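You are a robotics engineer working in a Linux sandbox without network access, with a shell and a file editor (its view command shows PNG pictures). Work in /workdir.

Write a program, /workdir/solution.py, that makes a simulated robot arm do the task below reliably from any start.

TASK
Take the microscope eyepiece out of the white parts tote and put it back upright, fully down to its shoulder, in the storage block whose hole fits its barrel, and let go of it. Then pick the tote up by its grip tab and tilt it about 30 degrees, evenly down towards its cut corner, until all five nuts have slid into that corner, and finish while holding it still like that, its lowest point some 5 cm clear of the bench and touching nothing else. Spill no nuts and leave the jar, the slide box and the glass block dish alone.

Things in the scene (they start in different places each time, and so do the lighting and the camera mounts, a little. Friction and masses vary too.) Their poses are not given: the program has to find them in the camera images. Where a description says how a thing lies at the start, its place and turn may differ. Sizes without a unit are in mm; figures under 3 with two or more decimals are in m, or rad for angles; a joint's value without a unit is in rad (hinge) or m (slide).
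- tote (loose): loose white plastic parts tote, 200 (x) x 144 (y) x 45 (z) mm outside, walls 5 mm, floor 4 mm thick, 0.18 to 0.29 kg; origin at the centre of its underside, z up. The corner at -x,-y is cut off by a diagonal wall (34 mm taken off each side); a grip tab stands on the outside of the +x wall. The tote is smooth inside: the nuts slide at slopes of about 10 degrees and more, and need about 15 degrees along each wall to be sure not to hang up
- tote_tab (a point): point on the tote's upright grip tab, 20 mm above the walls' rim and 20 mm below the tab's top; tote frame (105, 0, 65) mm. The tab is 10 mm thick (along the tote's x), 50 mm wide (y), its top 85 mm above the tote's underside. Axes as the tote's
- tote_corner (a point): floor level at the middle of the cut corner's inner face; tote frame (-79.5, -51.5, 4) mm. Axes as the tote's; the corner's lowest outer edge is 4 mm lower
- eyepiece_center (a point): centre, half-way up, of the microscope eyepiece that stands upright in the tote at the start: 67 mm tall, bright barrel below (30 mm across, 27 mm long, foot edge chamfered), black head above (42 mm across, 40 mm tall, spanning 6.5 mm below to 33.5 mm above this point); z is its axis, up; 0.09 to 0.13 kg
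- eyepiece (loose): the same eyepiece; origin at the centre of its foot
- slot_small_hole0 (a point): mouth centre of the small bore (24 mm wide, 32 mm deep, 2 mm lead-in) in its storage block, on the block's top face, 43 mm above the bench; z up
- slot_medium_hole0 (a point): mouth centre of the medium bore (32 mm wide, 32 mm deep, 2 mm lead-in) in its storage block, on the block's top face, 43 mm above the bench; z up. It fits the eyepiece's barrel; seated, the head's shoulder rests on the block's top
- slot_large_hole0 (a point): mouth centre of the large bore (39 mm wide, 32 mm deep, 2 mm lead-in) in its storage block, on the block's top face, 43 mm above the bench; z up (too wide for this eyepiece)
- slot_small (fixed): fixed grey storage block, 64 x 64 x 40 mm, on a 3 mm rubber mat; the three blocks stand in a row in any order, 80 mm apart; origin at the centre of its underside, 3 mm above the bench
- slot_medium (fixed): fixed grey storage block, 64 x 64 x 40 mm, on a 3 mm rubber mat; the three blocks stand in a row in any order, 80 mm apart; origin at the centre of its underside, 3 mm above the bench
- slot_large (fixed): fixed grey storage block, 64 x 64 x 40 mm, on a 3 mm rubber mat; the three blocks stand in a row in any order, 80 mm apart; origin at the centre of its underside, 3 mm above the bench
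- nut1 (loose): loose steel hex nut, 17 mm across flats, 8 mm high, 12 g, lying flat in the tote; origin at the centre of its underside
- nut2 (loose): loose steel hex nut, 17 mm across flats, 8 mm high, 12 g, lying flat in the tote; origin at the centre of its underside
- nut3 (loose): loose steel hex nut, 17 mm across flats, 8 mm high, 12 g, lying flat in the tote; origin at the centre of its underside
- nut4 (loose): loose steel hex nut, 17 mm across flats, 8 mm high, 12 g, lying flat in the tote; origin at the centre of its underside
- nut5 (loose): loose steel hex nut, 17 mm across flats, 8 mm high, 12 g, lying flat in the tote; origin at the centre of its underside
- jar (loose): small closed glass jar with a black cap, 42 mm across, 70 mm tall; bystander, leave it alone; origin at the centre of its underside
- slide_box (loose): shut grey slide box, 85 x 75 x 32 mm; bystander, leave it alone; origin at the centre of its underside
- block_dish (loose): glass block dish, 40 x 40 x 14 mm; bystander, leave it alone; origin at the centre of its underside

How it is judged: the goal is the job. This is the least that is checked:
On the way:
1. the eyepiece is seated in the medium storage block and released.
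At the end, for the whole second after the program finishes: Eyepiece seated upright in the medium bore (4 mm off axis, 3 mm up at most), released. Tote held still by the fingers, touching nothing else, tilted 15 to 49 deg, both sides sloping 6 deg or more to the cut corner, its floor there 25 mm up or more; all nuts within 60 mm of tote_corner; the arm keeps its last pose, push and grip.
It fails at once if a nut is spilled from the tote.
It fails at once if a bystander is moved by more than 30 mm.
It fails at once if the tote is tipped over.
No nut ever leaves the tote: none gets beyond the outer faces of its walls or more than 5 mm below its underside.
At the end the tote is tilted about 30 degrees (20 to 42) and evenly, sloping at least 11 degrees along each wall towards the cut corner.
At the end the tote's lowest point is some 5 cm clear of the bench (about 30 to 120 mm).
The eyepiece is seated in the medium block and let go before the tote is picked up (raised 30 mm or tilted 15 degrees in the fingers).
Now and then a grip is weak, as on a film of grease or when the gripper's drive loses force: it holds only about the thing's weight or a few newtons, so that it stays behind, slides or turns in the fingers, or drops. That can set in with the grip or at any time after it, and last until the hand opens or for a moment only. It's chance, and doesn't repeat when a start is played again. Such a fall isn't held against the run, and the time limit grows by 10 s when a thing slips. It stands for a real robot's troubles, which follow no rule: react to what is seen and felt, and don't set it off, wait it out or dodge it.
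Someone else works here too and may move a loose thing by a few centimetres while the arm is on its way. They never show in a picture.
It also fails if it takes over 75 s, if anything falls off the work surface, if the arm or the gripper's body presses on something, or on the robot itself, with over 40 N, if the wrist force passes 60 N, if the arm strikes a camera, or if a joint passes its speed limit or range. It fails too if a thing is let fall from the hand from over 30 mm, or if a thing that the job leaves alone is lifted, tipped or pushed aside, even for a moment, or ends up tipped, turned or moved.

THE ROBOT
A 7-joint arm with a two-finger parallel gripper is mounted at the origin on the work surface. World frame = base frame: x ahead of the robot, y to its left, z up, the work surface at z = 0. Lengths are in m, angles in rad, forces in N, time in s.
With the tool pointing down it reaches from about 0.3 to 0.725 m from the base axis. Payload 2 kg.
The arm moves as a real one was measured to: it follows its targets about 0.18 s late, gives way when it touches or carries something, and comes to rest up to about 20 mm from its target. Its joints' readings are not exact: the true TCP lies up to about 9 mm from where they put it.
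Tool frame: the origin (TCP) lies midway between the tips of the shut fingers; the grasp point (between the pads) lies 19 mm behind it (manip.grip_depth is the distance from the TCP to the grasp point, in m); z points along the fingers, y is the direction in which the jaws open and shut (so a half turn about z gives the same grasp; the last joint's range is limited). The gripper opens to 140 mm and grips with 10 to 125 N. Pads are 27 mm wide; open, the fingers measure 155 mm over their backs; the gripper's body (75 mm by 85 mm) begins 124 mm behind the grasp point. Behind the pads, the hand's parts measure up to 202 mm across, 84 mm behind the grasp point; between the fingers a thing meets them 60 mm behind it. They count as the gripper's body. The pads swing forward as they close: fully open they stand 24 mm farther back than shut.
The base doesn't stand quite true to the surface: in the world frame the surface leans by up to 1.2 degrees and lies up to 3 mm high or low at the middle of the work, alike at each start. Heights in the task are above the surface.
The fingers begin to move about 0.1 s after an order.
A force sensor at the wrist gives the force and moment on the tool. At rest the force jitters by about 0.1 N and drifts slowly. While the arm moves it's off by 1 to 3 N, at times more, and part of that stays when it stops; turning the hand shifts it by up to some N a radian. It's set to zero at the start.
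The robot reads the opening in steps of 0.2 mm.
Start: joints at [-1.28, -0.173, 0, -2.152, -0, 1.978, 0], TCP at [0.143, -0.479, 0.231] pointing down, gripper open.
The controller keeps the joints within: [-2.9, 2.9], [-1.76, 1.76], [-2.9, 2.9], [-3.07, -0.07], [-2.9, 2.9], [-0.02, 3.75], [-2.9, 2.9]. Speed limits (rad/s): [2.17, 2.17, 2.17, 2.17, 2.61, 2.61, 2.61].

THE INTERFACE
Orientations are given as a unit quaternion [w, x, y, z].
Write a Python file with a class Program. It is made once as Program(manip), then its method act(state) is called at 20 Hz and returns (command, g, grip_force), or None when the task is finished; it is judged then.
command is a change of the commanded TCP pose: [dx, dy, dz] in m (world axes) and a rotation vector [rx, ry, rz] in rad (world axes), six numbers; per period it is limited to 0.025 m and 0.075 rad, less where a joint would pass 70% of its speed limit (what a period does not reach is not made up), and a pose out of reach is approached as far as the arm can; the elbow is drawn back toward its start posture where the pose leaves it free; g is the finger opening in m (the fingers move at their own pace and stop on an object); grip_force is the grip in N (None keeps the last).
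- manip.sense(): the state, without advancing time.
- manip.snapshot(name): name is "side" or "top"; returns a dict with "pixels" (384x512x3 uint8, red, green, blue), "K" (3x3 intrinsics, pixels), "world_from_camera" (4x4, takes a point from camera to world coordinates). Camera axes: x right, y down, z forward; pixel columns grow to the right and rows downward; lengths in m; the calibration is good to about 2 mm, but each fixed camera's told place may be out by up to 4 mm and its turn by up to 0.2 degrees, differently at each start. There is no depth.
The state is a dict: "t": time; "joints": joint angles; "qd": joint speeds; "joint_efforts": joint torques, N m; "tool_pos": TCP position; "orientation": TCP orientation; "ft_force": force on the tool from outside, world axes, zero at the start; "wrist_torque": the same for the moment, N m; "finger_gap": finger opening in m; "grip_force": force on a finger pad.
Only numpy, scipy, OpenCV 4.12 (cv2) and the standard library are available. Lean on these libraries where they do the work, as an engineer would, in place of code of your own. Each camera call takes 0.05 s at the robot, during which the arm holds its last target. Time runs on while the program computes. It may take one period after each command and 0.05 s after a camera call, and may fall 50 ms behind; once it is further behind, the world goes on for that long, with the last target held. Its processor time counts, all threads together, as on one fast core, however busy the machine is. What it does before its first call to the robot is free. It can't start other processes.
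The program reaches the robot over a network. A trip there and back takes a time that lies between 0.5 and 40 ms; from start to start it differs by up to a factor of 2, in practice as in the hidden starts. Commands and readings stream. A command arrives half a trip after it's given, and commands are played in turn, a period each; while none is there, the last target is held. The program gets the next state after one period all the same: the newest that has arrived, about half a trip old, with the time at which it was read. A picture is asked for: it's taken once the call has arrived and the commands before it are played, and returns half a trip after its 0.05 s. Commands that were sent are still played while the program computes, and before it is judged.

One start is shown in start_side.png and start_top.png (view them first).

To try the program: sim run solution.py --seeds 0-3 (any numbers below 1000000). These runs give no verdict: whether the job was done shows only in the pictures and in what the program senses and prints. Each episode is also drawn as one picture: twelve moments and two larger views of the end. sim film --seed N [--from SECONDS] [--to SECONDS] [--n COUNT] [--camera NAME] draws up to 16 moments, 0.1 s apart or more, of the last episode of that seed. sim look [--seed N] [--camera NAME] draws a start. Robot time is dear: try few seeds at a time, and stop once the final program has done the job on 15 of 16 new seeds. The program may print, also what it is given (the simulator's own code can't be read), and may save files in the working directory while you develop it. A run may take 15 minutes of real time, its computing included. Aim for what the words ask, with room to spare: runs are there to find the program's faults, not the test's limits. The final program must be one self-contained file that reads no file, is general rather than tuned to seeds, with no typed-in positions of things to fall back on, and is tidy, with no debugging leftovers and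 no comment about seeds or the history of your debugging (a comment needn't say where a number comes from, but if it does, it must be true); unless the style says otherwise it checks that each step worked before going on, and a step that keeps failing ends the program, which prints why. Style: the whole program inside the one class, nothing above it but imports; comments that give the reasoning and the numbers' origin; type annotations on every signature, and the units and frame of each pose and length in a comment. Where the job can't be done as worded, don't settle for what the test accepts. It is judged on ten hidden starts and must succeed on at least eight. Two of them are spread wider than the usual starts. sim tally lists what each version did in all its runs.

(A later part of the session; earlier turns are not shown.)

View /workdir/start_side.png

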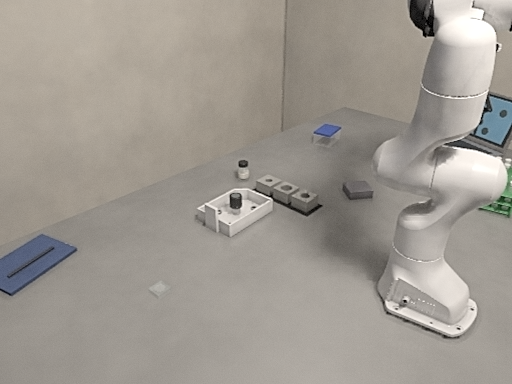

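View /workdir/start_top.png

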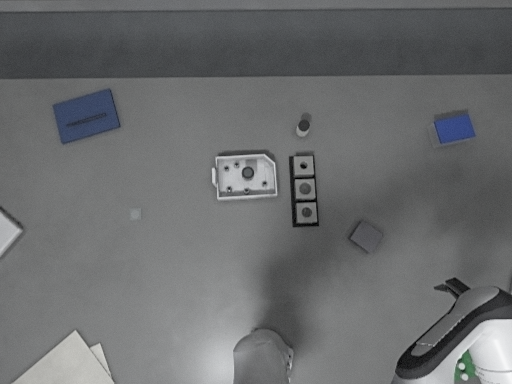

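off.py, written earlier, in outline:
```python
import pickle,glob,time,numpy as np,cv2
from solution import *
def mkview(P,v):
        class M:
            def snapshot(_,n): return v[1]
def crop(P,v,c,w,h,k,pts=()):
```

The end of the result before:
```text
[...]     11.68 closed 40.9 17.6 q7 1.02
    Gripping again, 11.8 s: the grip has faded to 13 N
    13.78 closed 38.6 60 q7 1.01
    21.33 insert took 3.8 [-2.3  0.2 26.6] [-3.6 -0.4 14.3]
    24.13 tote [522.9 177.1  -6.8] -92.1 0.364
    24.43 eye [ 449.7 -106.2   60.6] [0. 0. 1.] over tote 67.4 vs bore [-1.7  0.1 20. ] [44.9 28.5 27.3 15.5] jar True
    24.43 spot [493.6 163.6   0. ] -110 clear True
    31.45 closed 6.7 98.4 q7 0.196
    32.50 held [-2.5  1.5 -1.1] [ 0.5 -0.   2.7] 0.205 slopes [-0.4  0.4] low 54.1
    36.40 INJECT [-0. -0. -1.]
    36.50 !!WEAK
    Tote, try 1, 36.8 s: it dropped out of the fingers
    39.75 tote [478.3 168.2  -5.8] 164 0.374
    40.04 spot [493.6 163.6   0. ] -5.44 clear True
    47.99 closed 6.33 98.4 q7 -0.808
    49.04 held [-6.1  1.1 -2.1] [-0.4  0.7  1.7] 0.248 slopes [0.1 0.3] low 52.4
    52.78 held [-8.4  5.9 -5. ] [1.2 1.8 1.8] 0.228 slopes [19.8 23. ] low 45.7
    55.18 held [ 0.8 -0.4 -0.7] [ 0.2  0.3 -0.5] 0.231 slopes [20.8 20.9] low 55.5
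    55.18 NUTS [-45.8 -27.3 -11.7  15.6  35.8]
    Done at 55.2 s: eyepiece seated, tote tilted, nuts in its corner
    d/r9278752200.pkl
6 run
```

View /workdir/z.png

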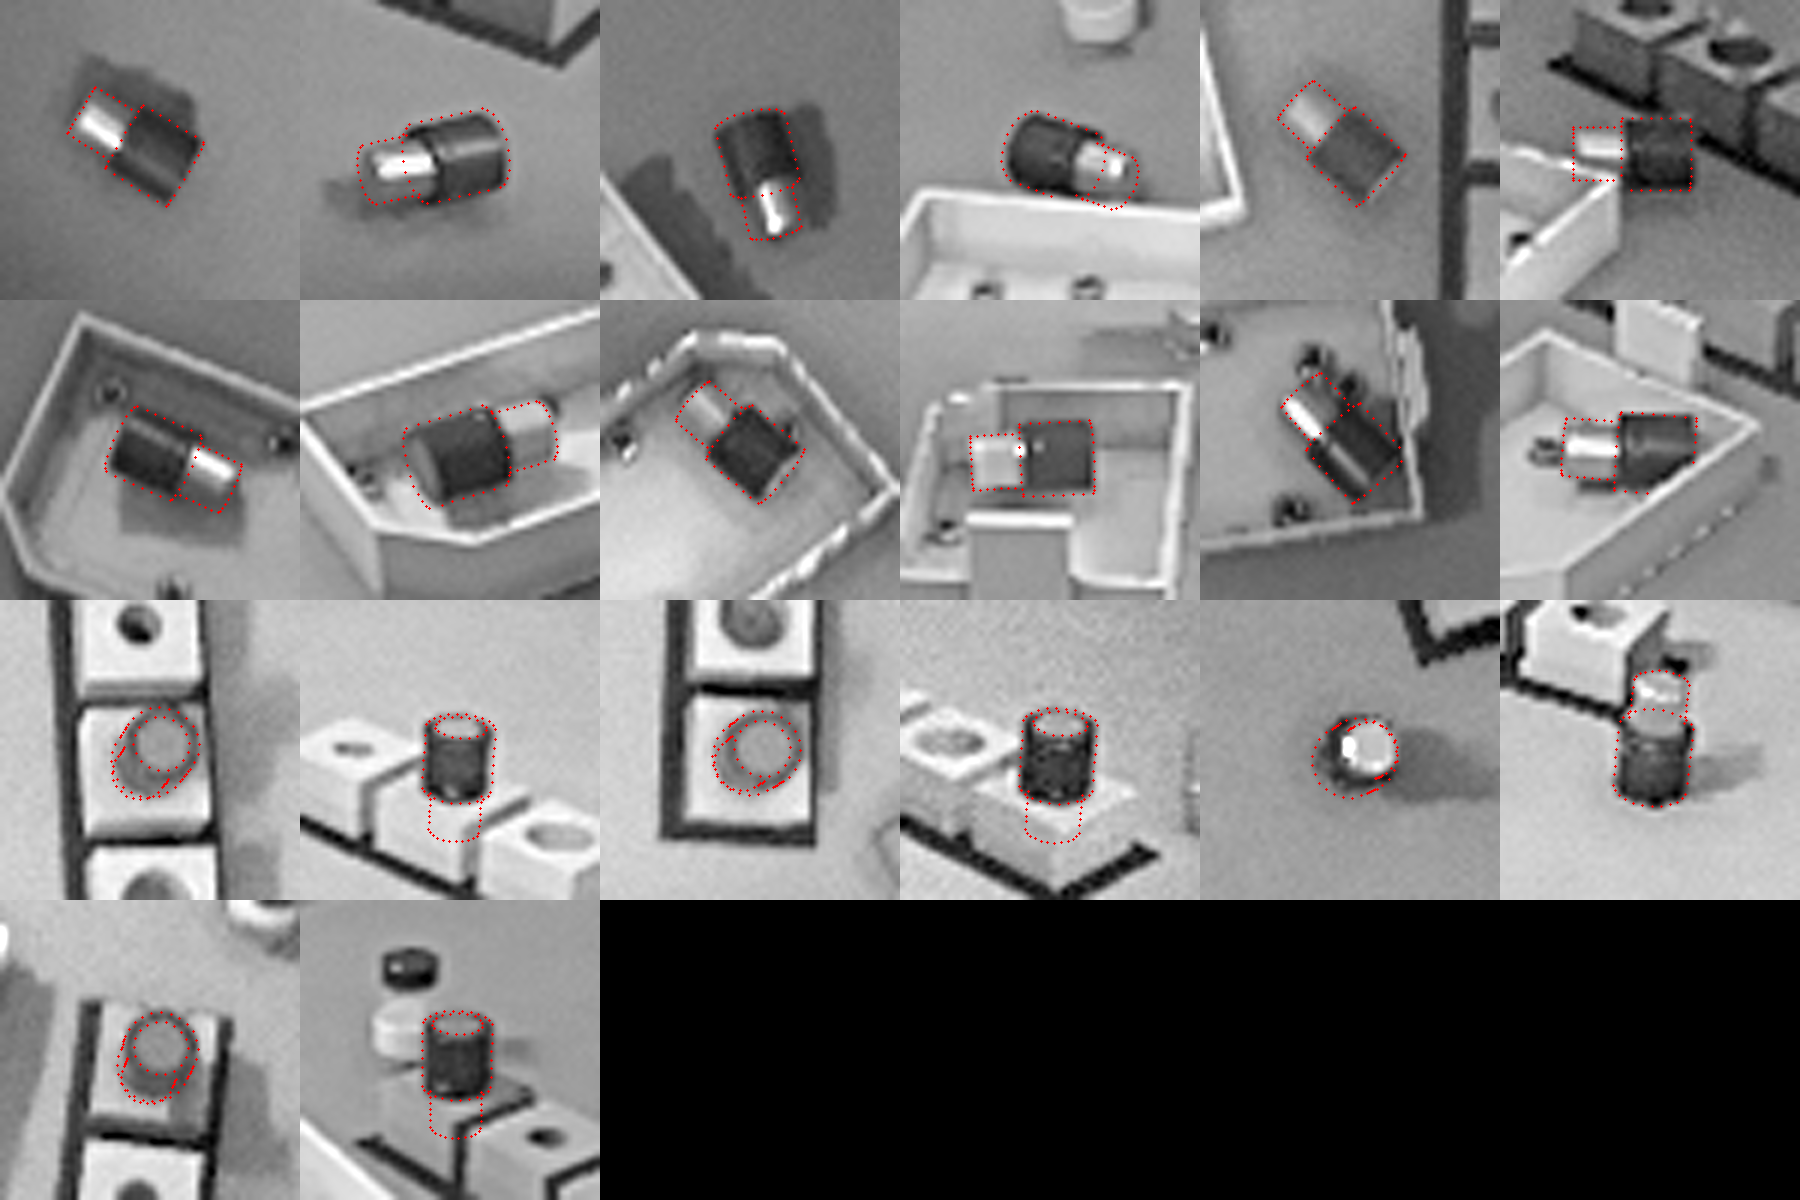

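```bash
cd /workdir; cat > a15.py <<'E'
from off import *
import sys
ims=[]
for arg in sys.argv[1:]:
  f,*ks=arg.split(':')
  L,V,F=pickle.load(open(f'd/{f}.pkl','rb')); P=Program(None)
  h=list({x[2]:x for x in F if x[0]=='_locate_held_tote'}.values())
  for k in ks or [-1]:
    x=h[int(k)]; t=Pose.from_matrix(x[3]); P.shift=V[x[2]-1][3]; top,side=mkview(P,V[x[2]-2]),mkview(P,V[x[2]-1])
    n=P._find_nuts(t,top); pts=t.apply(np.c_[n,np.full(len(n),.008)]+P.CORNER)
    E=np.r_[P.tote_edges,P._tote_skirt(side,t)]
    ims.append(np.hstack([crop(P,side,t.apply([0,0,.03]),100,90,5,[t.apply(E[:,0])]),crop(P,top,t.apply([-.03,-.01,.02]),75,75,6,[t.apply(P.tote_edges[:,0]),pts])]))
ims+=[0*ims[0]]*(len(ims)%2)
cv2.imwrite('z.png',np.vstack([np.hstack(ims[i:i+2]) for i in range(0,len(ims),2)]))
E
python3 a15.py r9239492337:-4:-3:-2:-1 r9217758647:-2:-1
```

View /workdir/z.png

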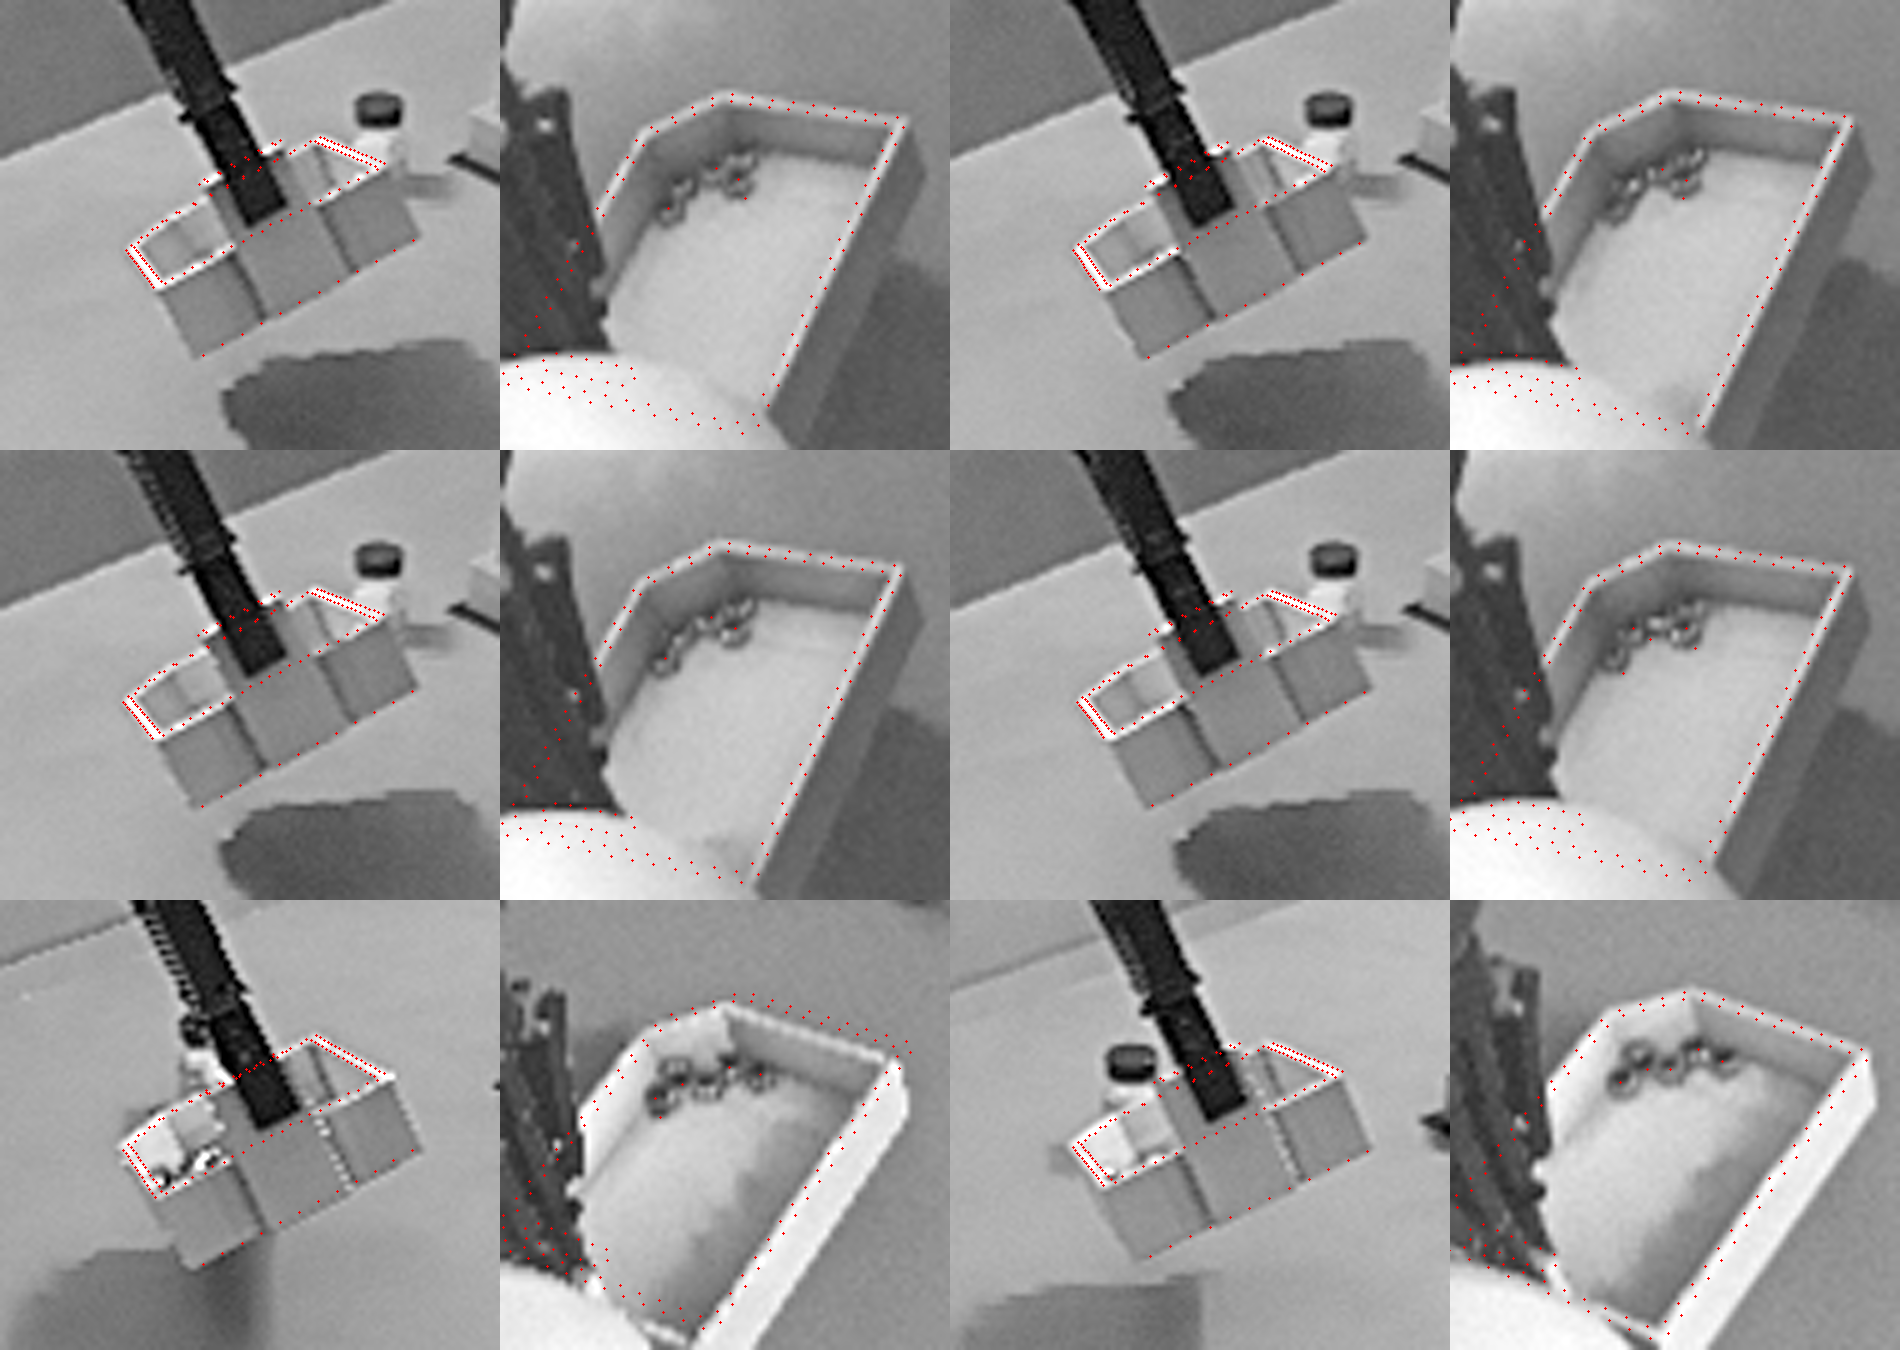

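```bash
cd /workdir; cat > a16.py <<'E'
from off import *
ims=[]
for f in sorted(glob.glob('d/r[89]*')):
  L,V,F=pickle.load(open(f,'rb')); P=Program(None)
  h=list({x[2]:x for x in F if x[0]=='_locate_held_tote'}.values())
  h=[x for x in h if Pose.from_matrix(x[3]).rotation.apply(P.UP)[2]<.95]
  for x in (h[-3:] if '9239492337' in f else h[-1:]):
    t=Pose.from_matrix(x[3]); P.shift=V[x[2]-1][3]; top=mkview(P,V[x[2]-2])
    X,Y=np.meshgrid(np.arange(-.115,.02,.001),np.arange(-.087,.048,.001)); c=np.stack([X,Y,0*X+.009],-1)
    fl=np.log(P._sample(top.grey,P._project(top,t.apply(c.reshape(-1,3)).reshape(c.shape))))
    xx,yy,xy=(gaussian_filter(fl,2.2,order=o)*2.2**2 for o in((0,2),(2,0),(1,1)))
    b=np.abs(np.abs(xx+yy)/2-np.hypot((xx-yy)/2,xy))
    k=cv2.getStructuringElement(cv2.MORPH_ELLIPSE,(17,17)).astype(np.float32); b=cv2.filter2D(b,-1,k/k.sum())
    D=np.hypot(X+.0795,Y+.0515); b0=b.copy(); b=b*((X>-.089)&(Y>-.061)&(X+Y>-.122)&(D<.078)); out=[]
    im=cv2.cvtColor(cv2.resize(np.clip((fl-fl.max()+1.6)*160,0,255).astype(np.uint8),None,fx=2,fy=2),cv2.COLOR_GRAY2BGR)
    m=b>.45*b.max(); ext=D[m].max(); far=b[D>ext+.008].max() if (D>ext+.008).any() else 0
    for j,i in np.argwhere(m^(cv2.erode(m.astype(np.uint8),None)>0)): im[2*j,2*i]=(0,0,255)
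    n=np.linalg.norm(P._find_nuts(t,top),axis=1)*1e3
    print(f,len(n),'dots %.0f ext %.0f max %.3f far %.2f area %d'%(n.max(),ext*1e3,b.max(),far/b.max(),m.sum()))
    ims.append(im)
ims+=[0*ims[0]]*(-len(ims)%7)
cv2.imwrite('z.png',np.vstack([np.hstack(ims[i:i+7]) for i in range(0,len(ims),7)]))
E
python3 a16.py
```

View /workdir/z.png

```text
d/r8084227855.pkl 5 dots 45 ext 52 max 0.047 far 0.23 area 832
d/r8086119924.pkl 5 dots 41 ext 50 max 0.030 far 0.16 area 753
d/r8105261772.pkl 5 dots 59 ext 64 max 0.046 far 0.21 area 536
d/r8111142354.pkl 5 dots 68 ext 74 max 0.051 far 0.00 area 998
d/r8124389888.pkl 5 dots 45 ext 51 max 0.040 far 0.19 area 761
d/r8142826898.pkl 5 dots 50 ext 56 max 0.037 far 0.22 area 565
d/r8148158158.pkl 5 dots 41 ext 45 max 0.065 far 0.24 area 681
d/r8168108350.pkl 5 dots 75 ext 72 max 0.052 far 0.00 area 781
d/r8496856269.pkl 5 dots 40 ext 46 max 0.065 far 0.22 area 677
d/r8504665153.pkl 5 dots 50 ext 54 max 0.052 far 0.26 area 1539
d/r8546647587.pkl 5 dots 33 ext 42 max 0.033 far 0.23 area 664
d/r8562006333.pkl 5 dots 35 ext 38 max 0.054 far 0.18 area 839
d/r8610505180.pkl 5 dots 45 ext 47 max 0.055 far 0.32 area 1104
d/r8611572999.pkl 5 dots 46 ext 52 max 0.048 far 0.22 area 613
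d/r8804397321.pkl 5 dots 37 ext 43 max 0.045 far 0.23 area 757
d/r8806581737.pkl 5 dots 46 ext 55 max 0.069 far 0.14 area 880
d/r8810636223.pkl 5 dots 50 ext 53 max 0.052 far 0.17 area 486
d/r8810728137.pkl 5 dots 44 ext 57 max 0.044 far 0.32 area 1245
d/r8856597319.pkl 5 dots 41 ext 48 max 0.053 far 0.25 area 637
d/r8856605322.pkl 5 dots 41 ext 47 max 0.041 far 0.22 area 829
d/r8858975245.pkl 5 dots 48 ext 52 max 0.048 far 0.20 area 934
d/r9007798244.pkl 5 dots 34 ext 42 max 0.065 far 0.20 area 927
d/r9217758647.pkl 5 dots 35 ext 41 max 0.044 far 0.27 area 608
d/r9218228626.pkl 5 dots 38 ext 41 max 0.053 far 0.23 area 350
d/r9219536429.pkl 5 dots 37 ext 43 max 0.044 far 0.17 area 718
d/r9239492337.pkl 3 dots 40 ext 45 max 0.034 far 0.28 area 1175
d/r9239492337.pkl 3 dots 38 ext 47 max 0.037 far 0.23 area 1191
d/r9239492337.pkl 5 dots 47 ext 43 max 0.037 far 0.27 area 1075
d/r9260373136.pkl 5 dots 41 ext 53 max 0.036 far 0.38 area 1203
d/r9278752200.pkl 5 dots 46 ext 49 max 0.050 far 0.26 area 820
```

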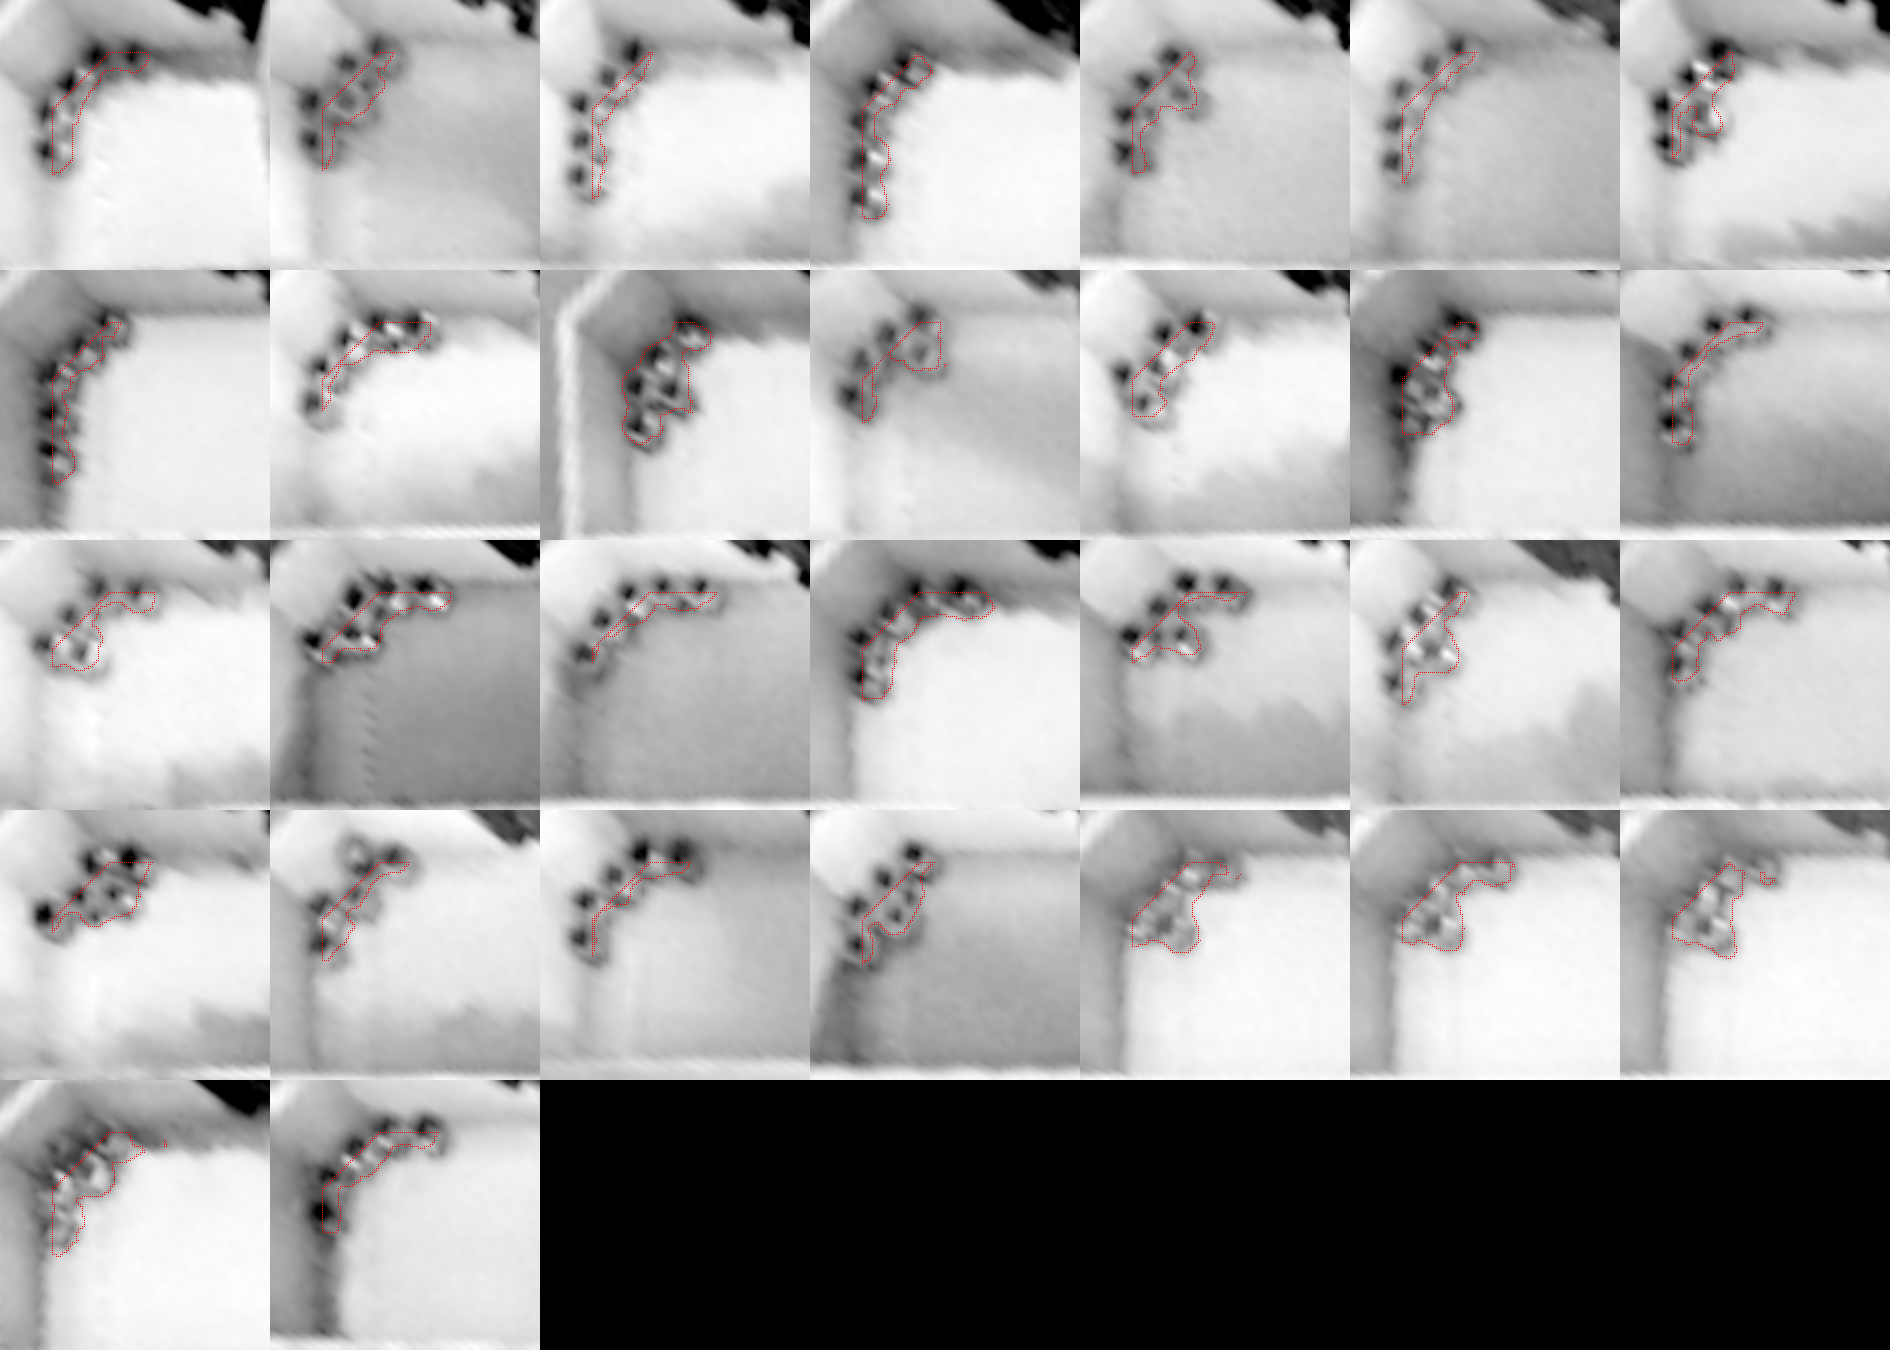

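```bash
cd /workdir && cat -n solution.py | sed -n 1,480p
```

```bash
cd /workdir && cat -n solution.py | sed -n 480,1000p
```

```bash
cd /workdir && cat wrap.txt ed.py a16.py a15.py a14.py a10.py off.py inj.txt; ls; ls d | wc -l; sim tally
```

```text
     1	from collections import deque
     2	from collections.abc import Callable, Generator, Iterable, Iterator
     3	from itertools import chain, product
     4	from typing import Any, NamedTuple
     5	
     6	import cv2
     7	import numpy as np
     8	from scipy.ndimage import gaussian_filter, maximum_filter
     9	from scipy.optimize import differential_evolution
    10	from scipy.spatial.transform import RigidTransform as Pose
    11	from scipy.spatial.transform import Rotation
    12	
    13	
    14	class Program:
    15	    """Seats the eyepiece in its block, then holds the tote tilted to its cut corner.
    16	
    17	    Lengths are in m, angles in rad, forces in N and times in s. A Pose takes a thing's own
    18	    frame to the world (base) frame, and points are in the world frame, unless noted.
    19	    The tote's frame is the task's. The eyepiece's has its origin at the centre of the head
    20	    and z along its axis, away from the foot. The bore's has its origin at the mouth.
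    21	
    22	    Things are found by fitting their known outlines to the pictures. The cameras and the
    23	    arm disagree by more than the bore forgives, so the cameras are first tied to the hand.
    24	    Each step is a generator that yields once per control period.
    25	    """
    26	
    27	    class Setback(Exception):
    28	        """A step did not work; the message says why."""
    29	
    30	    class View(NamedTuple):
    31	        camera: str
    32	        grey: np.ndarray        # grey levels
    33	        relative: np.ndarray    # grey level over the local mean, so free of the lighting
    34	        projection: np.ndarray  # 3x3, direction in world axes to homogeneous pixel
    35	        told_eye: np.ndarray    # the camera's told place, world frame, m
    36	
    37	    class Outline(NamedTuple):
    38	        view: "Program.View"
    39	        edges: np.ndarray       # Nx3x3, thing's frame: point (m), way to the dark side, tangent
    40	        signed: bool = True     # False if either side may be the darker one
    41	
    42	    PERIOD = 0.05
    43	    ATTEMPTS = 5
    44	    UP = np.array([0.0, 0.0, 1.0])
    45	    # TCP place from which the arm hides the work from neither camera; world frame, m.
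    46	    LOOKOUT = np.array([0.19, -0.41, 0.21])
    47	    # Grid of the maps made from the pictures: all the arm reaches and a margin; world, m.
    48	    CELL = 0.004
    49	    MAP_X = np.arange(0.15, 0.95, CELL)
    50	    MAP_Y = np.arange(-0.6, 0.6, CELL)
    51	
    52	    # Sizes from the task. Tote frame, m.
    53	    TOTE_OUTER = np.array([(-66, -72), (100, -72), (100, 72), (-100, 72), (-100, -38)]) / 1e3
    54	    TOTE_INNER = np.array([(-64, -67), (95, -67), (95, 67), (-95, 67), (-95, -36)]) / 1e3
    55	    FLOOR, RIM, TAB_TOP, TAB_X, TAB_THICKNESS = 0.004, 0.045, 0.085, 0.105, 0.010
    56	    CORNER = np.array([-0.0795, -0.0515, 0.004])
    57	    LOW_EDGE = np.array([-0.083, -0.055, 0.0])   # middle of the cut corner's bottom edge
    58	    # Eyepiece, m: the head's radius and half height, and the foot's depth below its centre.
    59	    HEAD_RADIUS, HEAD_HALF, FOOT, BARREL = 0.021, 0.020, 0.047, 0.027
    60	    BLOCK_TOP = 0.043                            # above the bench, m
    61	    BLOCK_PLACES = np.array([-0.08, 0.0, 0.08])  # along the row from its middle, m
    62	
    63	    TILT = np.radians(30)
    64	    CLEARANCE = 0.055   # tote over bench, m: "some 5 cm", and above the blocks' 43 mm
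    65	    OVERHEAD = 0.100    # over bench, m: clears the tallest thing, the tab, by 15 mm
    66	
    67	    def __init__(self, manip: Any) -> None:
    68	        self.manip = manip
    69	        self.job = self._job()
    70	        self.opening, self.grip_force = 0.14, 60.0
    71	        self.held: Pose | None = None   # the gripped thing in the tool frame
    72	        self.held_gap = 0.0             # finger gap when it was gripped, m
    73	        # Corrections of the cameras' told places, world axes, m.
    74	        self.shift = {"top": np.zeros(3), "side": np.zeros(3)}
    75	        # Where the side camera sees the hand over the tote, less where the joints put it, m.
    76	        self.hand_error: np.ndarray | None = None
    77	        self.tote_edges = np.concatenate([
    78	            self._polygon(self.TOTE_OUTER, self.RIM, 0.012),
    79	            self._polygon(self.TOTE_INNER[::-1], self.RIM, 0.012),
    80	            self._polygon(self._rectangle(self.TAB_X, 0.005, 0.025), self.TAB_TOP, 0.008)])
    81	
    82	    def act(self, state: dict[str, Any]) -> tuple[np.ndarray, float, float] | None:
    83	        self.state = state
    84	        self.tcp = Pose.from_components(
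    85	            state["tool_pos"], Rotation.from_quat(state["orientation"], scalar_first=True))
    86	        self.force = np.array(state["ft_force"])
    87	        try:
    88	            next(self.job)
    89	        except StopIteration:
    90	            return None
    91	        except self.Setback as why:
    92	            print(f"Stopped at {state['t']:.1f} s: {why}")
    93	            return None
    94	        return self._servo(), self.opening, self.grip_force
    95	
    96	    # ------------------------------------------------------------------ the job
    97	
    98	    def _job(self) -> Iterator[None]:
    99	        self._start_servo()
   100	        self.top, self.side = self._look("top"), self._look("side")
   101	        yield from self._register()
   102	        self._find_tote()
   103	        # The first tote found anchors what is known of the bench's slope; world frame, m.
   104	        self.anchor = self.tote.translation
   105	        self.jar = self._find_jar()
   106	
   107	        for attempt in range(self.ATTEMPTS + 1):
   108	            try:
   109	                eyepiece = self._find_eyepiece()
   110	                if self._is_seated(eyepiece):
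   111	                    break
   112	                if attempt < self.ATTEMPTS:
   113	                    yield from self._store_eyepiece(eyepiece)
   114	            except self.Setback as why:
   115	                print(f"Eyepiece, try {attempt + 1}, {self.state['t']:.1f} s: {why}")
   116	            yield from self._survey()
   117	        else:
   118	            raise self.Setback("the eyepiece could not be seated")
   119	
   120	        for attempt in range(self.ATTEMPTS):
   121	            try:
   122	                gathered = yield from self._pick_and_tilt_tote(eyepiece)
   123	                break
   124	            except self.Setback as why:
   125	                print(f"Tote, try {attempt + 1}, {self.state['t']:.1f} s: {why}")
   126	            yield from self._survey()
   127	        else:
   128	            raise self.Setback("the tote could not be held tilted")
   129	        if not gathered:
   130	            raise self.Setback("the five nuts are not seen together in the cut corner")
   131	        print(f"Done at {self.state['t']:.1f} s: eyepiece seated, tote tilted, nuts in its corner")
   132	
   133	    def _survey(self) -> Iterator[None]:
   134	        """Puts down whatever is held, gets out of the way and looks at the bench afresh."""
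   135	        if self.held is not None:
   136	            yield from self._lower(self._bench(self.tcp.translation) + 0.01, 8.0, 0.05)
   137	            yield from self._release()
   138	        here = self.tcp.translation
   139	        yield from self._move(self._moved(self.ref, self.UP * max(0.14 - here[2], 0.0)))
   140	        yield from self._move(self._facing(self.LOOKOUT), speed=0.3)
   141	        yield from self._wait(0.25)
   142	        self.top, self.side = self._look("top"), self._look("side")
   143	        self._find_tote()
   144	        self.jar = self._find_jar()
   145	        yield
   146	
   147	    def _register(self) -> Iterator[None]:
   148	        """Finds the medium bore and shifts both cameras to agree with the arm there.
   149	
   150	        A light touch on the block gives its height as the joints measure it. With heights
   151	        known, the side picture alone places both the fingers and the block in the plane.
   152	        """
   153	        bore, edges = self._find_blocks()
   154	        self.opening = 0.042   # the fingertips straddle the bore and land on the block's top
   155	        yield from self._move(self._facing(bore.translation + 0.065 * self.UP))
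   156	        yield from self._settle(0.002)
   157	        view = self._look("side")
   158	        hand = self.tcp
   159	        seen = self._find_hand(view, [self._slide(0.025, 0, 0), self._slide(0, 0.025, 0)])
   160	        self.shift["side"] = hand.translation - seen.translation
   161	        yield
   162	        # The block's top is expected within 18 mm: 9 for the joints, 9 for the bench's lean.
   163	        yield from self._move(self._facing(bore.translation + 0.02 * self.UP), speed=0.1)
   164	        if not (yield from self._lower(self.BLOCK_TOP - 0.02, 4.0, 0.03)):
   165	            raise self.Setback("the fingers did not meet the storage block")
   166	        bore = self._moved(bore, self.UP * (self.tcp.translation[2] - self.BLOCK_TOP))
   167	        yield from self._move(self._moved(self.ref, 0.08 * self.UP))
   168	
   169	        from_top, _ = self._fit([self.Outline(self.top, edges)], bore, self._planar(0.006, 0.02))
   170	        self.bore, score = self._fit([self.Outline(self.side, edges)], from_top,
   171	                                     self._planar(0.03, 0), effort=3)
   172	        if score < 0.15:   # clear views score 0.35 to 0.5
   173	            raise self.Setback("the side camera does not show the storage blocks")
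   174	        self.shift["top"] = self.bore.translation - from_top.translation
   175	        middle = self.row[:, 0].mean()
   176	        self.bores = self.bore.apply([(middle + x, 0, 0) for x in self.BLOCK_PLACES])
   177	
   178	    # ------------------------------------------------------------------ eyepiece steps
   179	
   180	    def _store_eyepiece(self, eyepiece: Pose) -> Iterator[None]:
   181	        self.grip_force = 60.0
   182	        upright = eyepiece.rotation.apply(self.UP)[2] > 0.7
   183	        if upright:
   184	            yield from self._grip_standing(eyepiece)
   185	        else:
   186	            yield from self._grip_fallen(eyepiece)
   187	        yield from self._rise()
   188	
   189	        if upright:
   190	            # The jaws centre the eyepiece across the side camera's line of sight, where that
   191	            # camera is exact. An error along it is the same at both ends and so cancels.
   192	            rotation = self._facing(self.bore.translation).rotation
   193	        else:
   194	            rotation = self._leaning(self.bore.translation, -np.pi / 4)
   195	        foot = self.held.apply(-self.FOOT * self.UP)   # tool frame, m
   196	        mouth = Pose.from_components(self.bore.translation - rotation.apply(foot), rotation)
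   197	        yield from self._move(self._moved(mouth, (self.OVERHEAD - self.BLOCK_TOP) * self.UP),
   198	                              pivot=foot)
   199	        yield from self._move(self._moved(mouth, 0.022 * self.UP), speed=0.12)
   200	        if upright:   # leaning, the black fingers hide the head's outline
   201	            yield from self._wait(0.2)
   202	            sag = self._eyepiece_sag() - self.sag_when_gripped
   203	            yield
   204	            if sag > 0.005:   # less than this is within the error of the measurement
   205	                mouth = self._moved(mouth, sag * self.UP)
   206	        yield from self._insert(mouth)
   207	        yield from self._release()
   208	
   209	    def _grip_standing(self, eyepiece: Pose) -> Iterator[None]:
   210	        # Fingertips 2 mm below the head's centre: above the tote's rim, and above the block
   211	        # once seated, with 22 mm of the head between the pads.
   212	        tips = eyepiece.translation - 0.002 * self.UP
   213	        self.opening = 0.042
   214	        yield from self._move(self._facing(tips + 0.065 * self.UP))
   215	        yield from self._settle(0.002)
   216	        view = self._look("side")
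   217	        if self.hand_error is None:
   218	            hand = self.tcp
   219	            across = hand.rotation.apply([0, 1, 0])
   220	            upward = np.cross(across, self._unit(self._eye(view) - tips))
   221	            seen = self._find_hand(view, [self._slide(*0.012 * across),
   222	                                          self._slide(*0.012 * upward)])
   223	            self.hand_error = seen.translation - hand.translation
   224	        yield from self._grip(self._facing(tips), 0.070, eyepiece, self._head(view, eyepiece),
   225	                              2 * self.HEAD_RADIUS, self._try_eyepiece)
   226	
   227	    def _try_eyepiece(self) -> Iterator[None]:
   228	        """A short lift, from which an eyepiece that slips does not fall far."""
   229	        self.sag_when_gripped = self._eyepiece_sag()
   230	        yield
   231	        yield from self._lift(0.016, 0.1)
   232	        if self._eyepiece_sag() > self.sag_when_gripped + 0.004:
   233	            raise self.Setback("the eyepiece slides in the fingers")
   234	        yield
   235	
   236	    def _grip_fallen(self, eyepiece: Pose) -> Iterator[None]:
   237	        """Lays a fallen eyepiece on clear bench, head to the arm's left, and grips it there
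   238	        from 45 degrees above its head, so that a quarter turn about the jaws stands it up."""
   239	        centre, axis = eyepiece.translation, eyepiece.rotation.apply(self.UP)
   240	        spot = self._clear_spot(centre, np.arange(0.42, 0.59, 0.02),
   241	                                np.arange(-0.3, 0.8, 0.04), 0.075, False)
   242	        bearing = self._bearing(spot)
   243	        if axis[2] < -0.7:   # upside down: a first quarter turn lays it on its side
   244	            opening, rotation = 0.062, self._leaning(centre, np.pi / 4)
   245	            grasp = Pose.from_components(centre + rotation.apply([0, 0, 0.005]), rotation)
   246	        else:
   247	            turn = self._wrap(bearing + np.pi / 2 - self._bearing(axis))
   248	            yaw = self._pick_yaw(self._bearing(axis), centre, turn, spot)
   249	            # Off centre if a wall is close: each finger needs its own room beside the head.
   250	            across = np.cross(self.UP, axis)
   251	            opening, offset = max(product((0.050, 0.056, 0.062), np.arange(-0.008, 0.009, 0.001)),
   252	                                  key=lambda way: self._finger_room(centre, across, *way))
   253	            if self._finger_room(centre, across, opening, offset) < -0.002:
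   254	                raise self.Setback("the eyepiece lies too close to a wall for the fingers")
   255	            grasp = self._down(centre + offset * across - 0.009 * self.UP, yaw)
   256	        self.opening = opening
   257	        yield from self._move(self._moved(grasp, 0.11 * self.UP))
   258	        yield from self._settle(0.002)
   259	        yield from self._grip(grasp, opening, eyepiece, self._head(self._look("side"), eyepiece),
   260	                              2 * self.HEAD_RADIUS, self._try_eyepiece)
   261	        yield from self._rise()
   262	
   263	        rotation = (self._leaning(spot, -np.pi / 4) if axis[2] < -0.7
   264	                    else self._down(spot, yaw + turn).rotation)
   265	        bench = self._bench(spot)
   266	        for height, speed in ((self.ref.translation[2], 0.27), (bench + 0.03, 0.15)):
   267	            yield from self._move(Pose.from_components(spot + height * self.UP, rotation), speed)
   268	        yield from self._lower(bench, 4.0, 0.03)
   269	        centre = (self.tcp * self.held).translation
   270	        yield from self._release()
   271	
   272	        # These tips keep the pads' corners 5 mm off the bench now, and 6 mm off the block later.
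   273	        lying = Pose.from_components(centre, Rotation.from_euler(
   274	            "yz", [np.pi / 2, bearing + np.pi / 2]))
   275	        tips = lying.apply([0.0065, 0.0, -0.0045])
   276	        grasp = Pose.from_components(tips, self._leaning(centre, np.pi / 4))
   277	        yield from self._move(self._moved(self.ref, 0.008 * self.UP))
   278	        yield from self._move(self._moved(grasp, 0.008 * self.UP), turn_rate=0.6)
   279	        yield from self._move(grasp)
   280	        yield from self._settle(0.0015)
   281	        yield from self._close(lying, 2 * self.HEAD_RADIUS)
   282	        yield from self._lift(0.016, 0.1)
   283	
   284	    def _finger_room(self, centre: np.ndarray, across: np.ndarray, opening: float,
   285	                     offset: float) -> float:
   286	        """Least gap (m) from the fingers to a lying head, the tote's walls and the blocks."""
   287	        room = opening / 2 - abs(offset) - self.HEAD_RADIUS
   288	        along = np.cross(across, self.UP)
   289	        in_tote = self._inside(self.TOTE_OUTER, self.tote, centre) > 0
   290	        for side, edge in product((-1, 1), (-0.0135, 0.0135)):   # pads: 27 mm wide, 7 thick
   291	            corner = centre + (offset + side * (opening / 2 + 0.0035)) * across + edge * along
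   292	            to_wall = (self._inside(self.TOTE_INNER, self.tote, corner) if in_tote
   293	                       else -self._inside(self.TOTE_OUTER, self.tote, corner))
   294	            to_block = -self._inside(self.row, self.bore, corner)
   295	            room = min(room, to_wall - 0.0035, to_block - 0.0035)
   296	        return room
   297	
   298	    def _rise(self) -> Iterator[None]:
   299	        """Lifts the gripped eyepiece until it passes over everything on the bench."""
   300	        head = (self.ref * self.held).translation
   301	        lift = self._bench(head) + self.OVERHEAD + self.FOOT - head[2]
   302	        yield from self._move(self._moved(self.ref, lift * self.UP), speed=0.17)
   303	
   304	    def _insert(self, mouth: Pose) -> Iterator[None]:
   305	        """Pushes the barrel home. `mouth` is the TCP pose with the foot at the bore's mouth.
   306	
   307	        The lead-in catches about 3 mm of error. If the foot lands on the block's top instead,
   308	        it is slid about under light pressure until it drops, first along the pads, where the
   309	        eyepiece's place is least sure.
   310	        """
   311	        jaws = mouth.rotation.apply([0, 1, 0])
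   312	        axes = np.array([np.cross(jaws, self.UP), jaws])[:, :2]
   313	        route = np.array([(0, 0), (7, 0), (-8, 0), (-8, 4), (8, 4), (8, -4), (-8, -4),
   314	                          (-8, 0), (0, 0)]) / 1e3 @ axes   # world x, y, m
   315	        marks = np.r_[0, np.cumsum(np.linalg.norm(np.diff(route, axis=0), axis=1))]
   316	        aim = mouth.translation
   317	        self.ref = self._moved(mouth, self.UP * (self.ref.translation[2] - aim[2]))
   318	        yield from self._settle(0.0015)
   319	
   320	        tare, travelled, landing, entered = self.force, 0.0, None, False
   321	        guided = np.zeros(2)   # how far the lead-in has pushed the foot, world x, y, m
   322	        self.servoed[2] = False
   323	        for _ in range(round(15 / self.PERIOD)):
   324	            self._check_held()
   325	            push, depth = self.force - tare, aim[2] - self.tcp.translation[2]
   326	            target = self.ref.translation
   327	            # Past the barrel's length with no resistance, the fingers are sliding on the head.
   328	            if (depth > self.BARREL - 0.011 and push[2] > 9) or depth > self.BARREL + 0.008:
   329	                return
   330	            if landing is None and push[2] > 3:
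   331	                landing = depth
   332	            if not entered and depth > (0.005 if landing is None else landing + 0.003):
   333	                entered = True
   334	                self.servoed[:] = False   # from here the bore guides the barrel
   335	                target[:2] = self.tcp.translation[:2]
   336	            sideways = np.linalg.norm(push[:2])
   337	            if entered:
   338	                target[:2] += 1e-4 * push[:2]
   339	            elif landing is not None:
   340	                # The top's friction is about 0.2; a steeper force comes from the lead-in.
   341	                if sideways > 1.0 + 0.3 * push[2]:
   342	                    guided += 0.0003 * push[:2] / sideways
   343	                elif np.linalg.norm((target - self.tcp.translation)[:2]) < 0.0035:
   344	                    travelled += 0.0005   # only as fast as the sticky joints follow
   345	                target[:2] = aim[:2] + guided + [np.interp(travelled, marks, r) for r in route.T]
   346	            if travelled > marks[-1]:
   347	                break
   348	            # The arm's stiffness is about 1 N/mm, so this closes a force error in some 0.2 s.
   349	            target[2] -= np.clip(0.00025 * ((13 if entered else 6) - push[2]), -0.001, 0.0015)
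   350	            self.ref = Pose.from_components(target, mouth.rotation)
   351	            yield
   352	        raise self.Setback("the barrel does not go down the bore")
   353	
   354	    def _is_seated(self, eyepiece: Pose) -> bool:
   355	        # Tolerances cover the cameras' error; resting on the block's top it is 27 mm higher.
   356	        miss = eyepiece.translation - self.bore.translation - self.HEAD_HALF * self.UP
   357	        return bool(np.linalg.norm(miss[:2]) < 0.009 and abs(miss[2]) < 0.006
   358	                    and eyepiece.rotation.apply(self.UP)[2] > 0.7)
   359	
   360	    # ------------------------------------------------------------------ tote steps
   361	
   362	    def _pick_and_tilt_tote(self, eyepiece: Pose) -> Generator[None, None, bool]:
   363	        """Ends holding the tote tilted, and tells whether the nuts are in its corner."""
   364	        # With the tote turned 140 degrees from the arm's bearing, to the left of the base, the
   365	        # tilted hand leaves the top camera a view of the cut corner (from the arm's geometry).
   366	        start = self.tote.translation
   367	        spot = self._clear_spot(start, np.arange(0.44, 0.521, 0.02),
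   368	                                np.arange(0.2, 0.61, 0.04), 0.15, True)
   369	        heading = self._bearing(self.tote.rotation.apply([1, 0, 0]))
   370	        turn = self._wrap(self._bearing(spot) + np.radians(140) - heading)
   371	        level = Pose.from_components(spot + (self._bench(spot) + self.CLEARANCE) * self.UP,
   372	                                     Rotation.from_euler("z", heading + turn))
   373	        extra = 0.0 if self._way_is_clear(eyepiece, spot, turn) else self.OVERHEAD - self.CLEARANCE
   374	
   375	        # The jaws close across the tab's thickness, the fingertips 8 mm above the rim.
   376	        tips = self.tote.apply([self.TAB_X, 0, self.RIM + 0.008])
   377	        grasp = self._down(tips, self._pick_yaw(heading + np.pi / 2, tips, turn,
   378	                                                level.apply([self.TAB_X, 0, 0])))
   379	        self.opening, self.grip_force = 0.046, 100.0
   380	        yield from self._move(self._moved(grasp, 0.07 * self.UP))
   381	        yield from self._settle(0.002)
   382	        yield from self._grip(grasp, 0.046, self.tote,
   383	                              self.Outline(self._look("side"), self.tote_edges),
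   384	                              self.TAB_THICKNESS, self._try_tote)
   385	
   386	        if extra:
   387	            yield from self._move(self._moved(self.ref, extra * self.UP), speed=0.1)
   388	        centre = self.held.translation   # tool frame, m
   389	        yield from self._move(self._moved(level, extra * self.UP) * self.held.inv(),
   390	                              speed=0.15, turn_rate=0.8, pivot=centre)
   391	        if extra:
   392	            yield from self._move(level * self.held.inv(), speed=0.1)
   393	        self._check_grip()
   394	        self.level = level
   395	        try:
   396	            return (yield from self._tilt_and_gather())
   397	        except self.Setback:
   398	            self.servoed[:] = True
   399	            if self.held is not None:   # level it, to be put down
   400	                yield from self._tip(0.0, 0.0)
   401	            raise
   402	
   403	    def _try_tote(self) -> Iterator[None]:
   404	        yield from self._lift(self.CLEARANCE, 0.1)
   405	        self._locate_held_tote()
   406	        yield
   407	
   408	    def _way_is_clear(self, eyepiece: Pose, spot: np.ndarray, turn: float) -> bool:
   409	        """Whether the tote, carried low to `spot`, passes the jar and the eyepiece by 20 mm."""
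   410	        if self.jar is None:
   411	            return False
   412	        start = self.tote.translation
   413	        for u in np.linspace(0, 1, 21):
   414	            pose = Pose.from_components(start + u * (spot - start),
   415	                                        Rotation.from_euler("z", u * turn) * self.tote.rotation)
   416	            for tall in (self.jar, eyepiece.translation):   # both are 21 mm in radius
   417	                if -self._inside(self.TOTE_OUTER, pose, tall) < 0.021 + 0.020:
   418	                    return False
   419	        return True
   420	
   421	    def _tip(self, angle: float, downhill: float) -> Iterator[None]:
   422	        """Tips the held tote by `angle` about its lowest edge, which keeps its place.
   423	        `downhill` is the fall line's angle from the tote's -x towards its -y."""
   424	        rotation = self.level.rotation * Rotation.from_rotvec(
   425	            angle * np.array([np.sin(downhill), -np.cos(downhill), 0]))
   426	        tote = Pose.from_components(
   427	            self.level.apply(self.LOW_EDGE) - rotation.apply(self.LOW_EDGE), rotation)
   428	        # Slowly, so that the nuts set off one by one and arrive gently.
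   429	        yield from self._move(tote * self.held.inv(), speed=0.05, turn_rate=0.27,
   430	                              pivot=self.held.apply(self.LOW_EDGE))
   431	
   432	    def _tilt_and_gather(self) -> Generator[None, None, bool]:
   433	        """Tilts the held tote evenly and rocks it until the nuts lie close in the corner.
   434	        Ends at the even tilt either way, and tells whether they do."""
   435	        even = np.pi / 4
   436	        # Most nuts come down the long wall and would shove the first ones up the short wall,
   437	        # so the tilt starts with the short wall a little the steeper.
   438	        yield from self._tip(self.TILT, even + np.radians(8))
   439	        yield from self._wait(0.5)
   440	        self.held = self.tcp.inv() * self._locate_held_tote()[0]
   441	        yield
   442	        # Five nuts in a row centred on the corner reach 40 mm out, but the row may stick to one
   443	        # side. In trials a swing of the fall line by 20 degrees left it there, and one of 40
   444	        # sent it over to the other side; the swing is adjusted by what each rocking does.
   445	        swing, side = np.radians(30), 0.0
   446	        for rockings in range(self.ATTEMPTS + 1):
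   447	            if rockings:
   448	                self.servoed[:] = True
   449	                yield
   450	                yield from self._tip(self.TILT, even + side * swing)
   451	                yield from self._wait(0.4)
   452	            yield from self._tip(self.TILT, even)
   453	            yield from self._settle(0.002)
   454	            self.servoed[:] = False   # a fixed target, so that the arm comes to rest
   455	            yield from self._wait(0.3)
   456	            tote, top = self._locate_held_tote()
   457	            self.held = self.tcp.inv() * tote
   458	            nuts = self._find_nuts(tote, top)
   459	            last = max(nuts, key=np.linalg.norm, default=np.zeros(2))
   460	            # 60 mm are allowed. The margin shrinks after three rockings, or near the 75 s limit.
   461	            pressed = rockings >= 3 or self.state["t"] > 65
   462	            if len(nuts) == 5 and np.linalg.norm(last) < (0.059 if pressed else 0.053):
   463	                return True
   464	            previous, side = side, np.copysign(1.0, last[1] - last[0])
   465	            swing += previous * side * np.radians(4)
   466	        return False
   467	
   468	    # ------------------------------------------------------------------ gripping
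   469	
   470	    def _grip(self, grasp: Pose, opening: float, thing: Pose, outline: Outline, width: float,
   471	              trial: Callable[[], Iterator[None]]) -> Iterator[None]:
   472	        """Comes down to `grasp`, closes on a part `width` (m) wide and lifts it by `trial`.
   473	
   474	        `outline` is the thing's in a fresh side picture. Someone may have moved it, so its
   475	        place is checked before and after the descent. If the grip proves weak, the thing is
   476	        put back and gripped again on the spot.
   477	        """
   478	        self._check_unmoved(thing, outline)
   479	        self.opening = opening
   480	        yield
```

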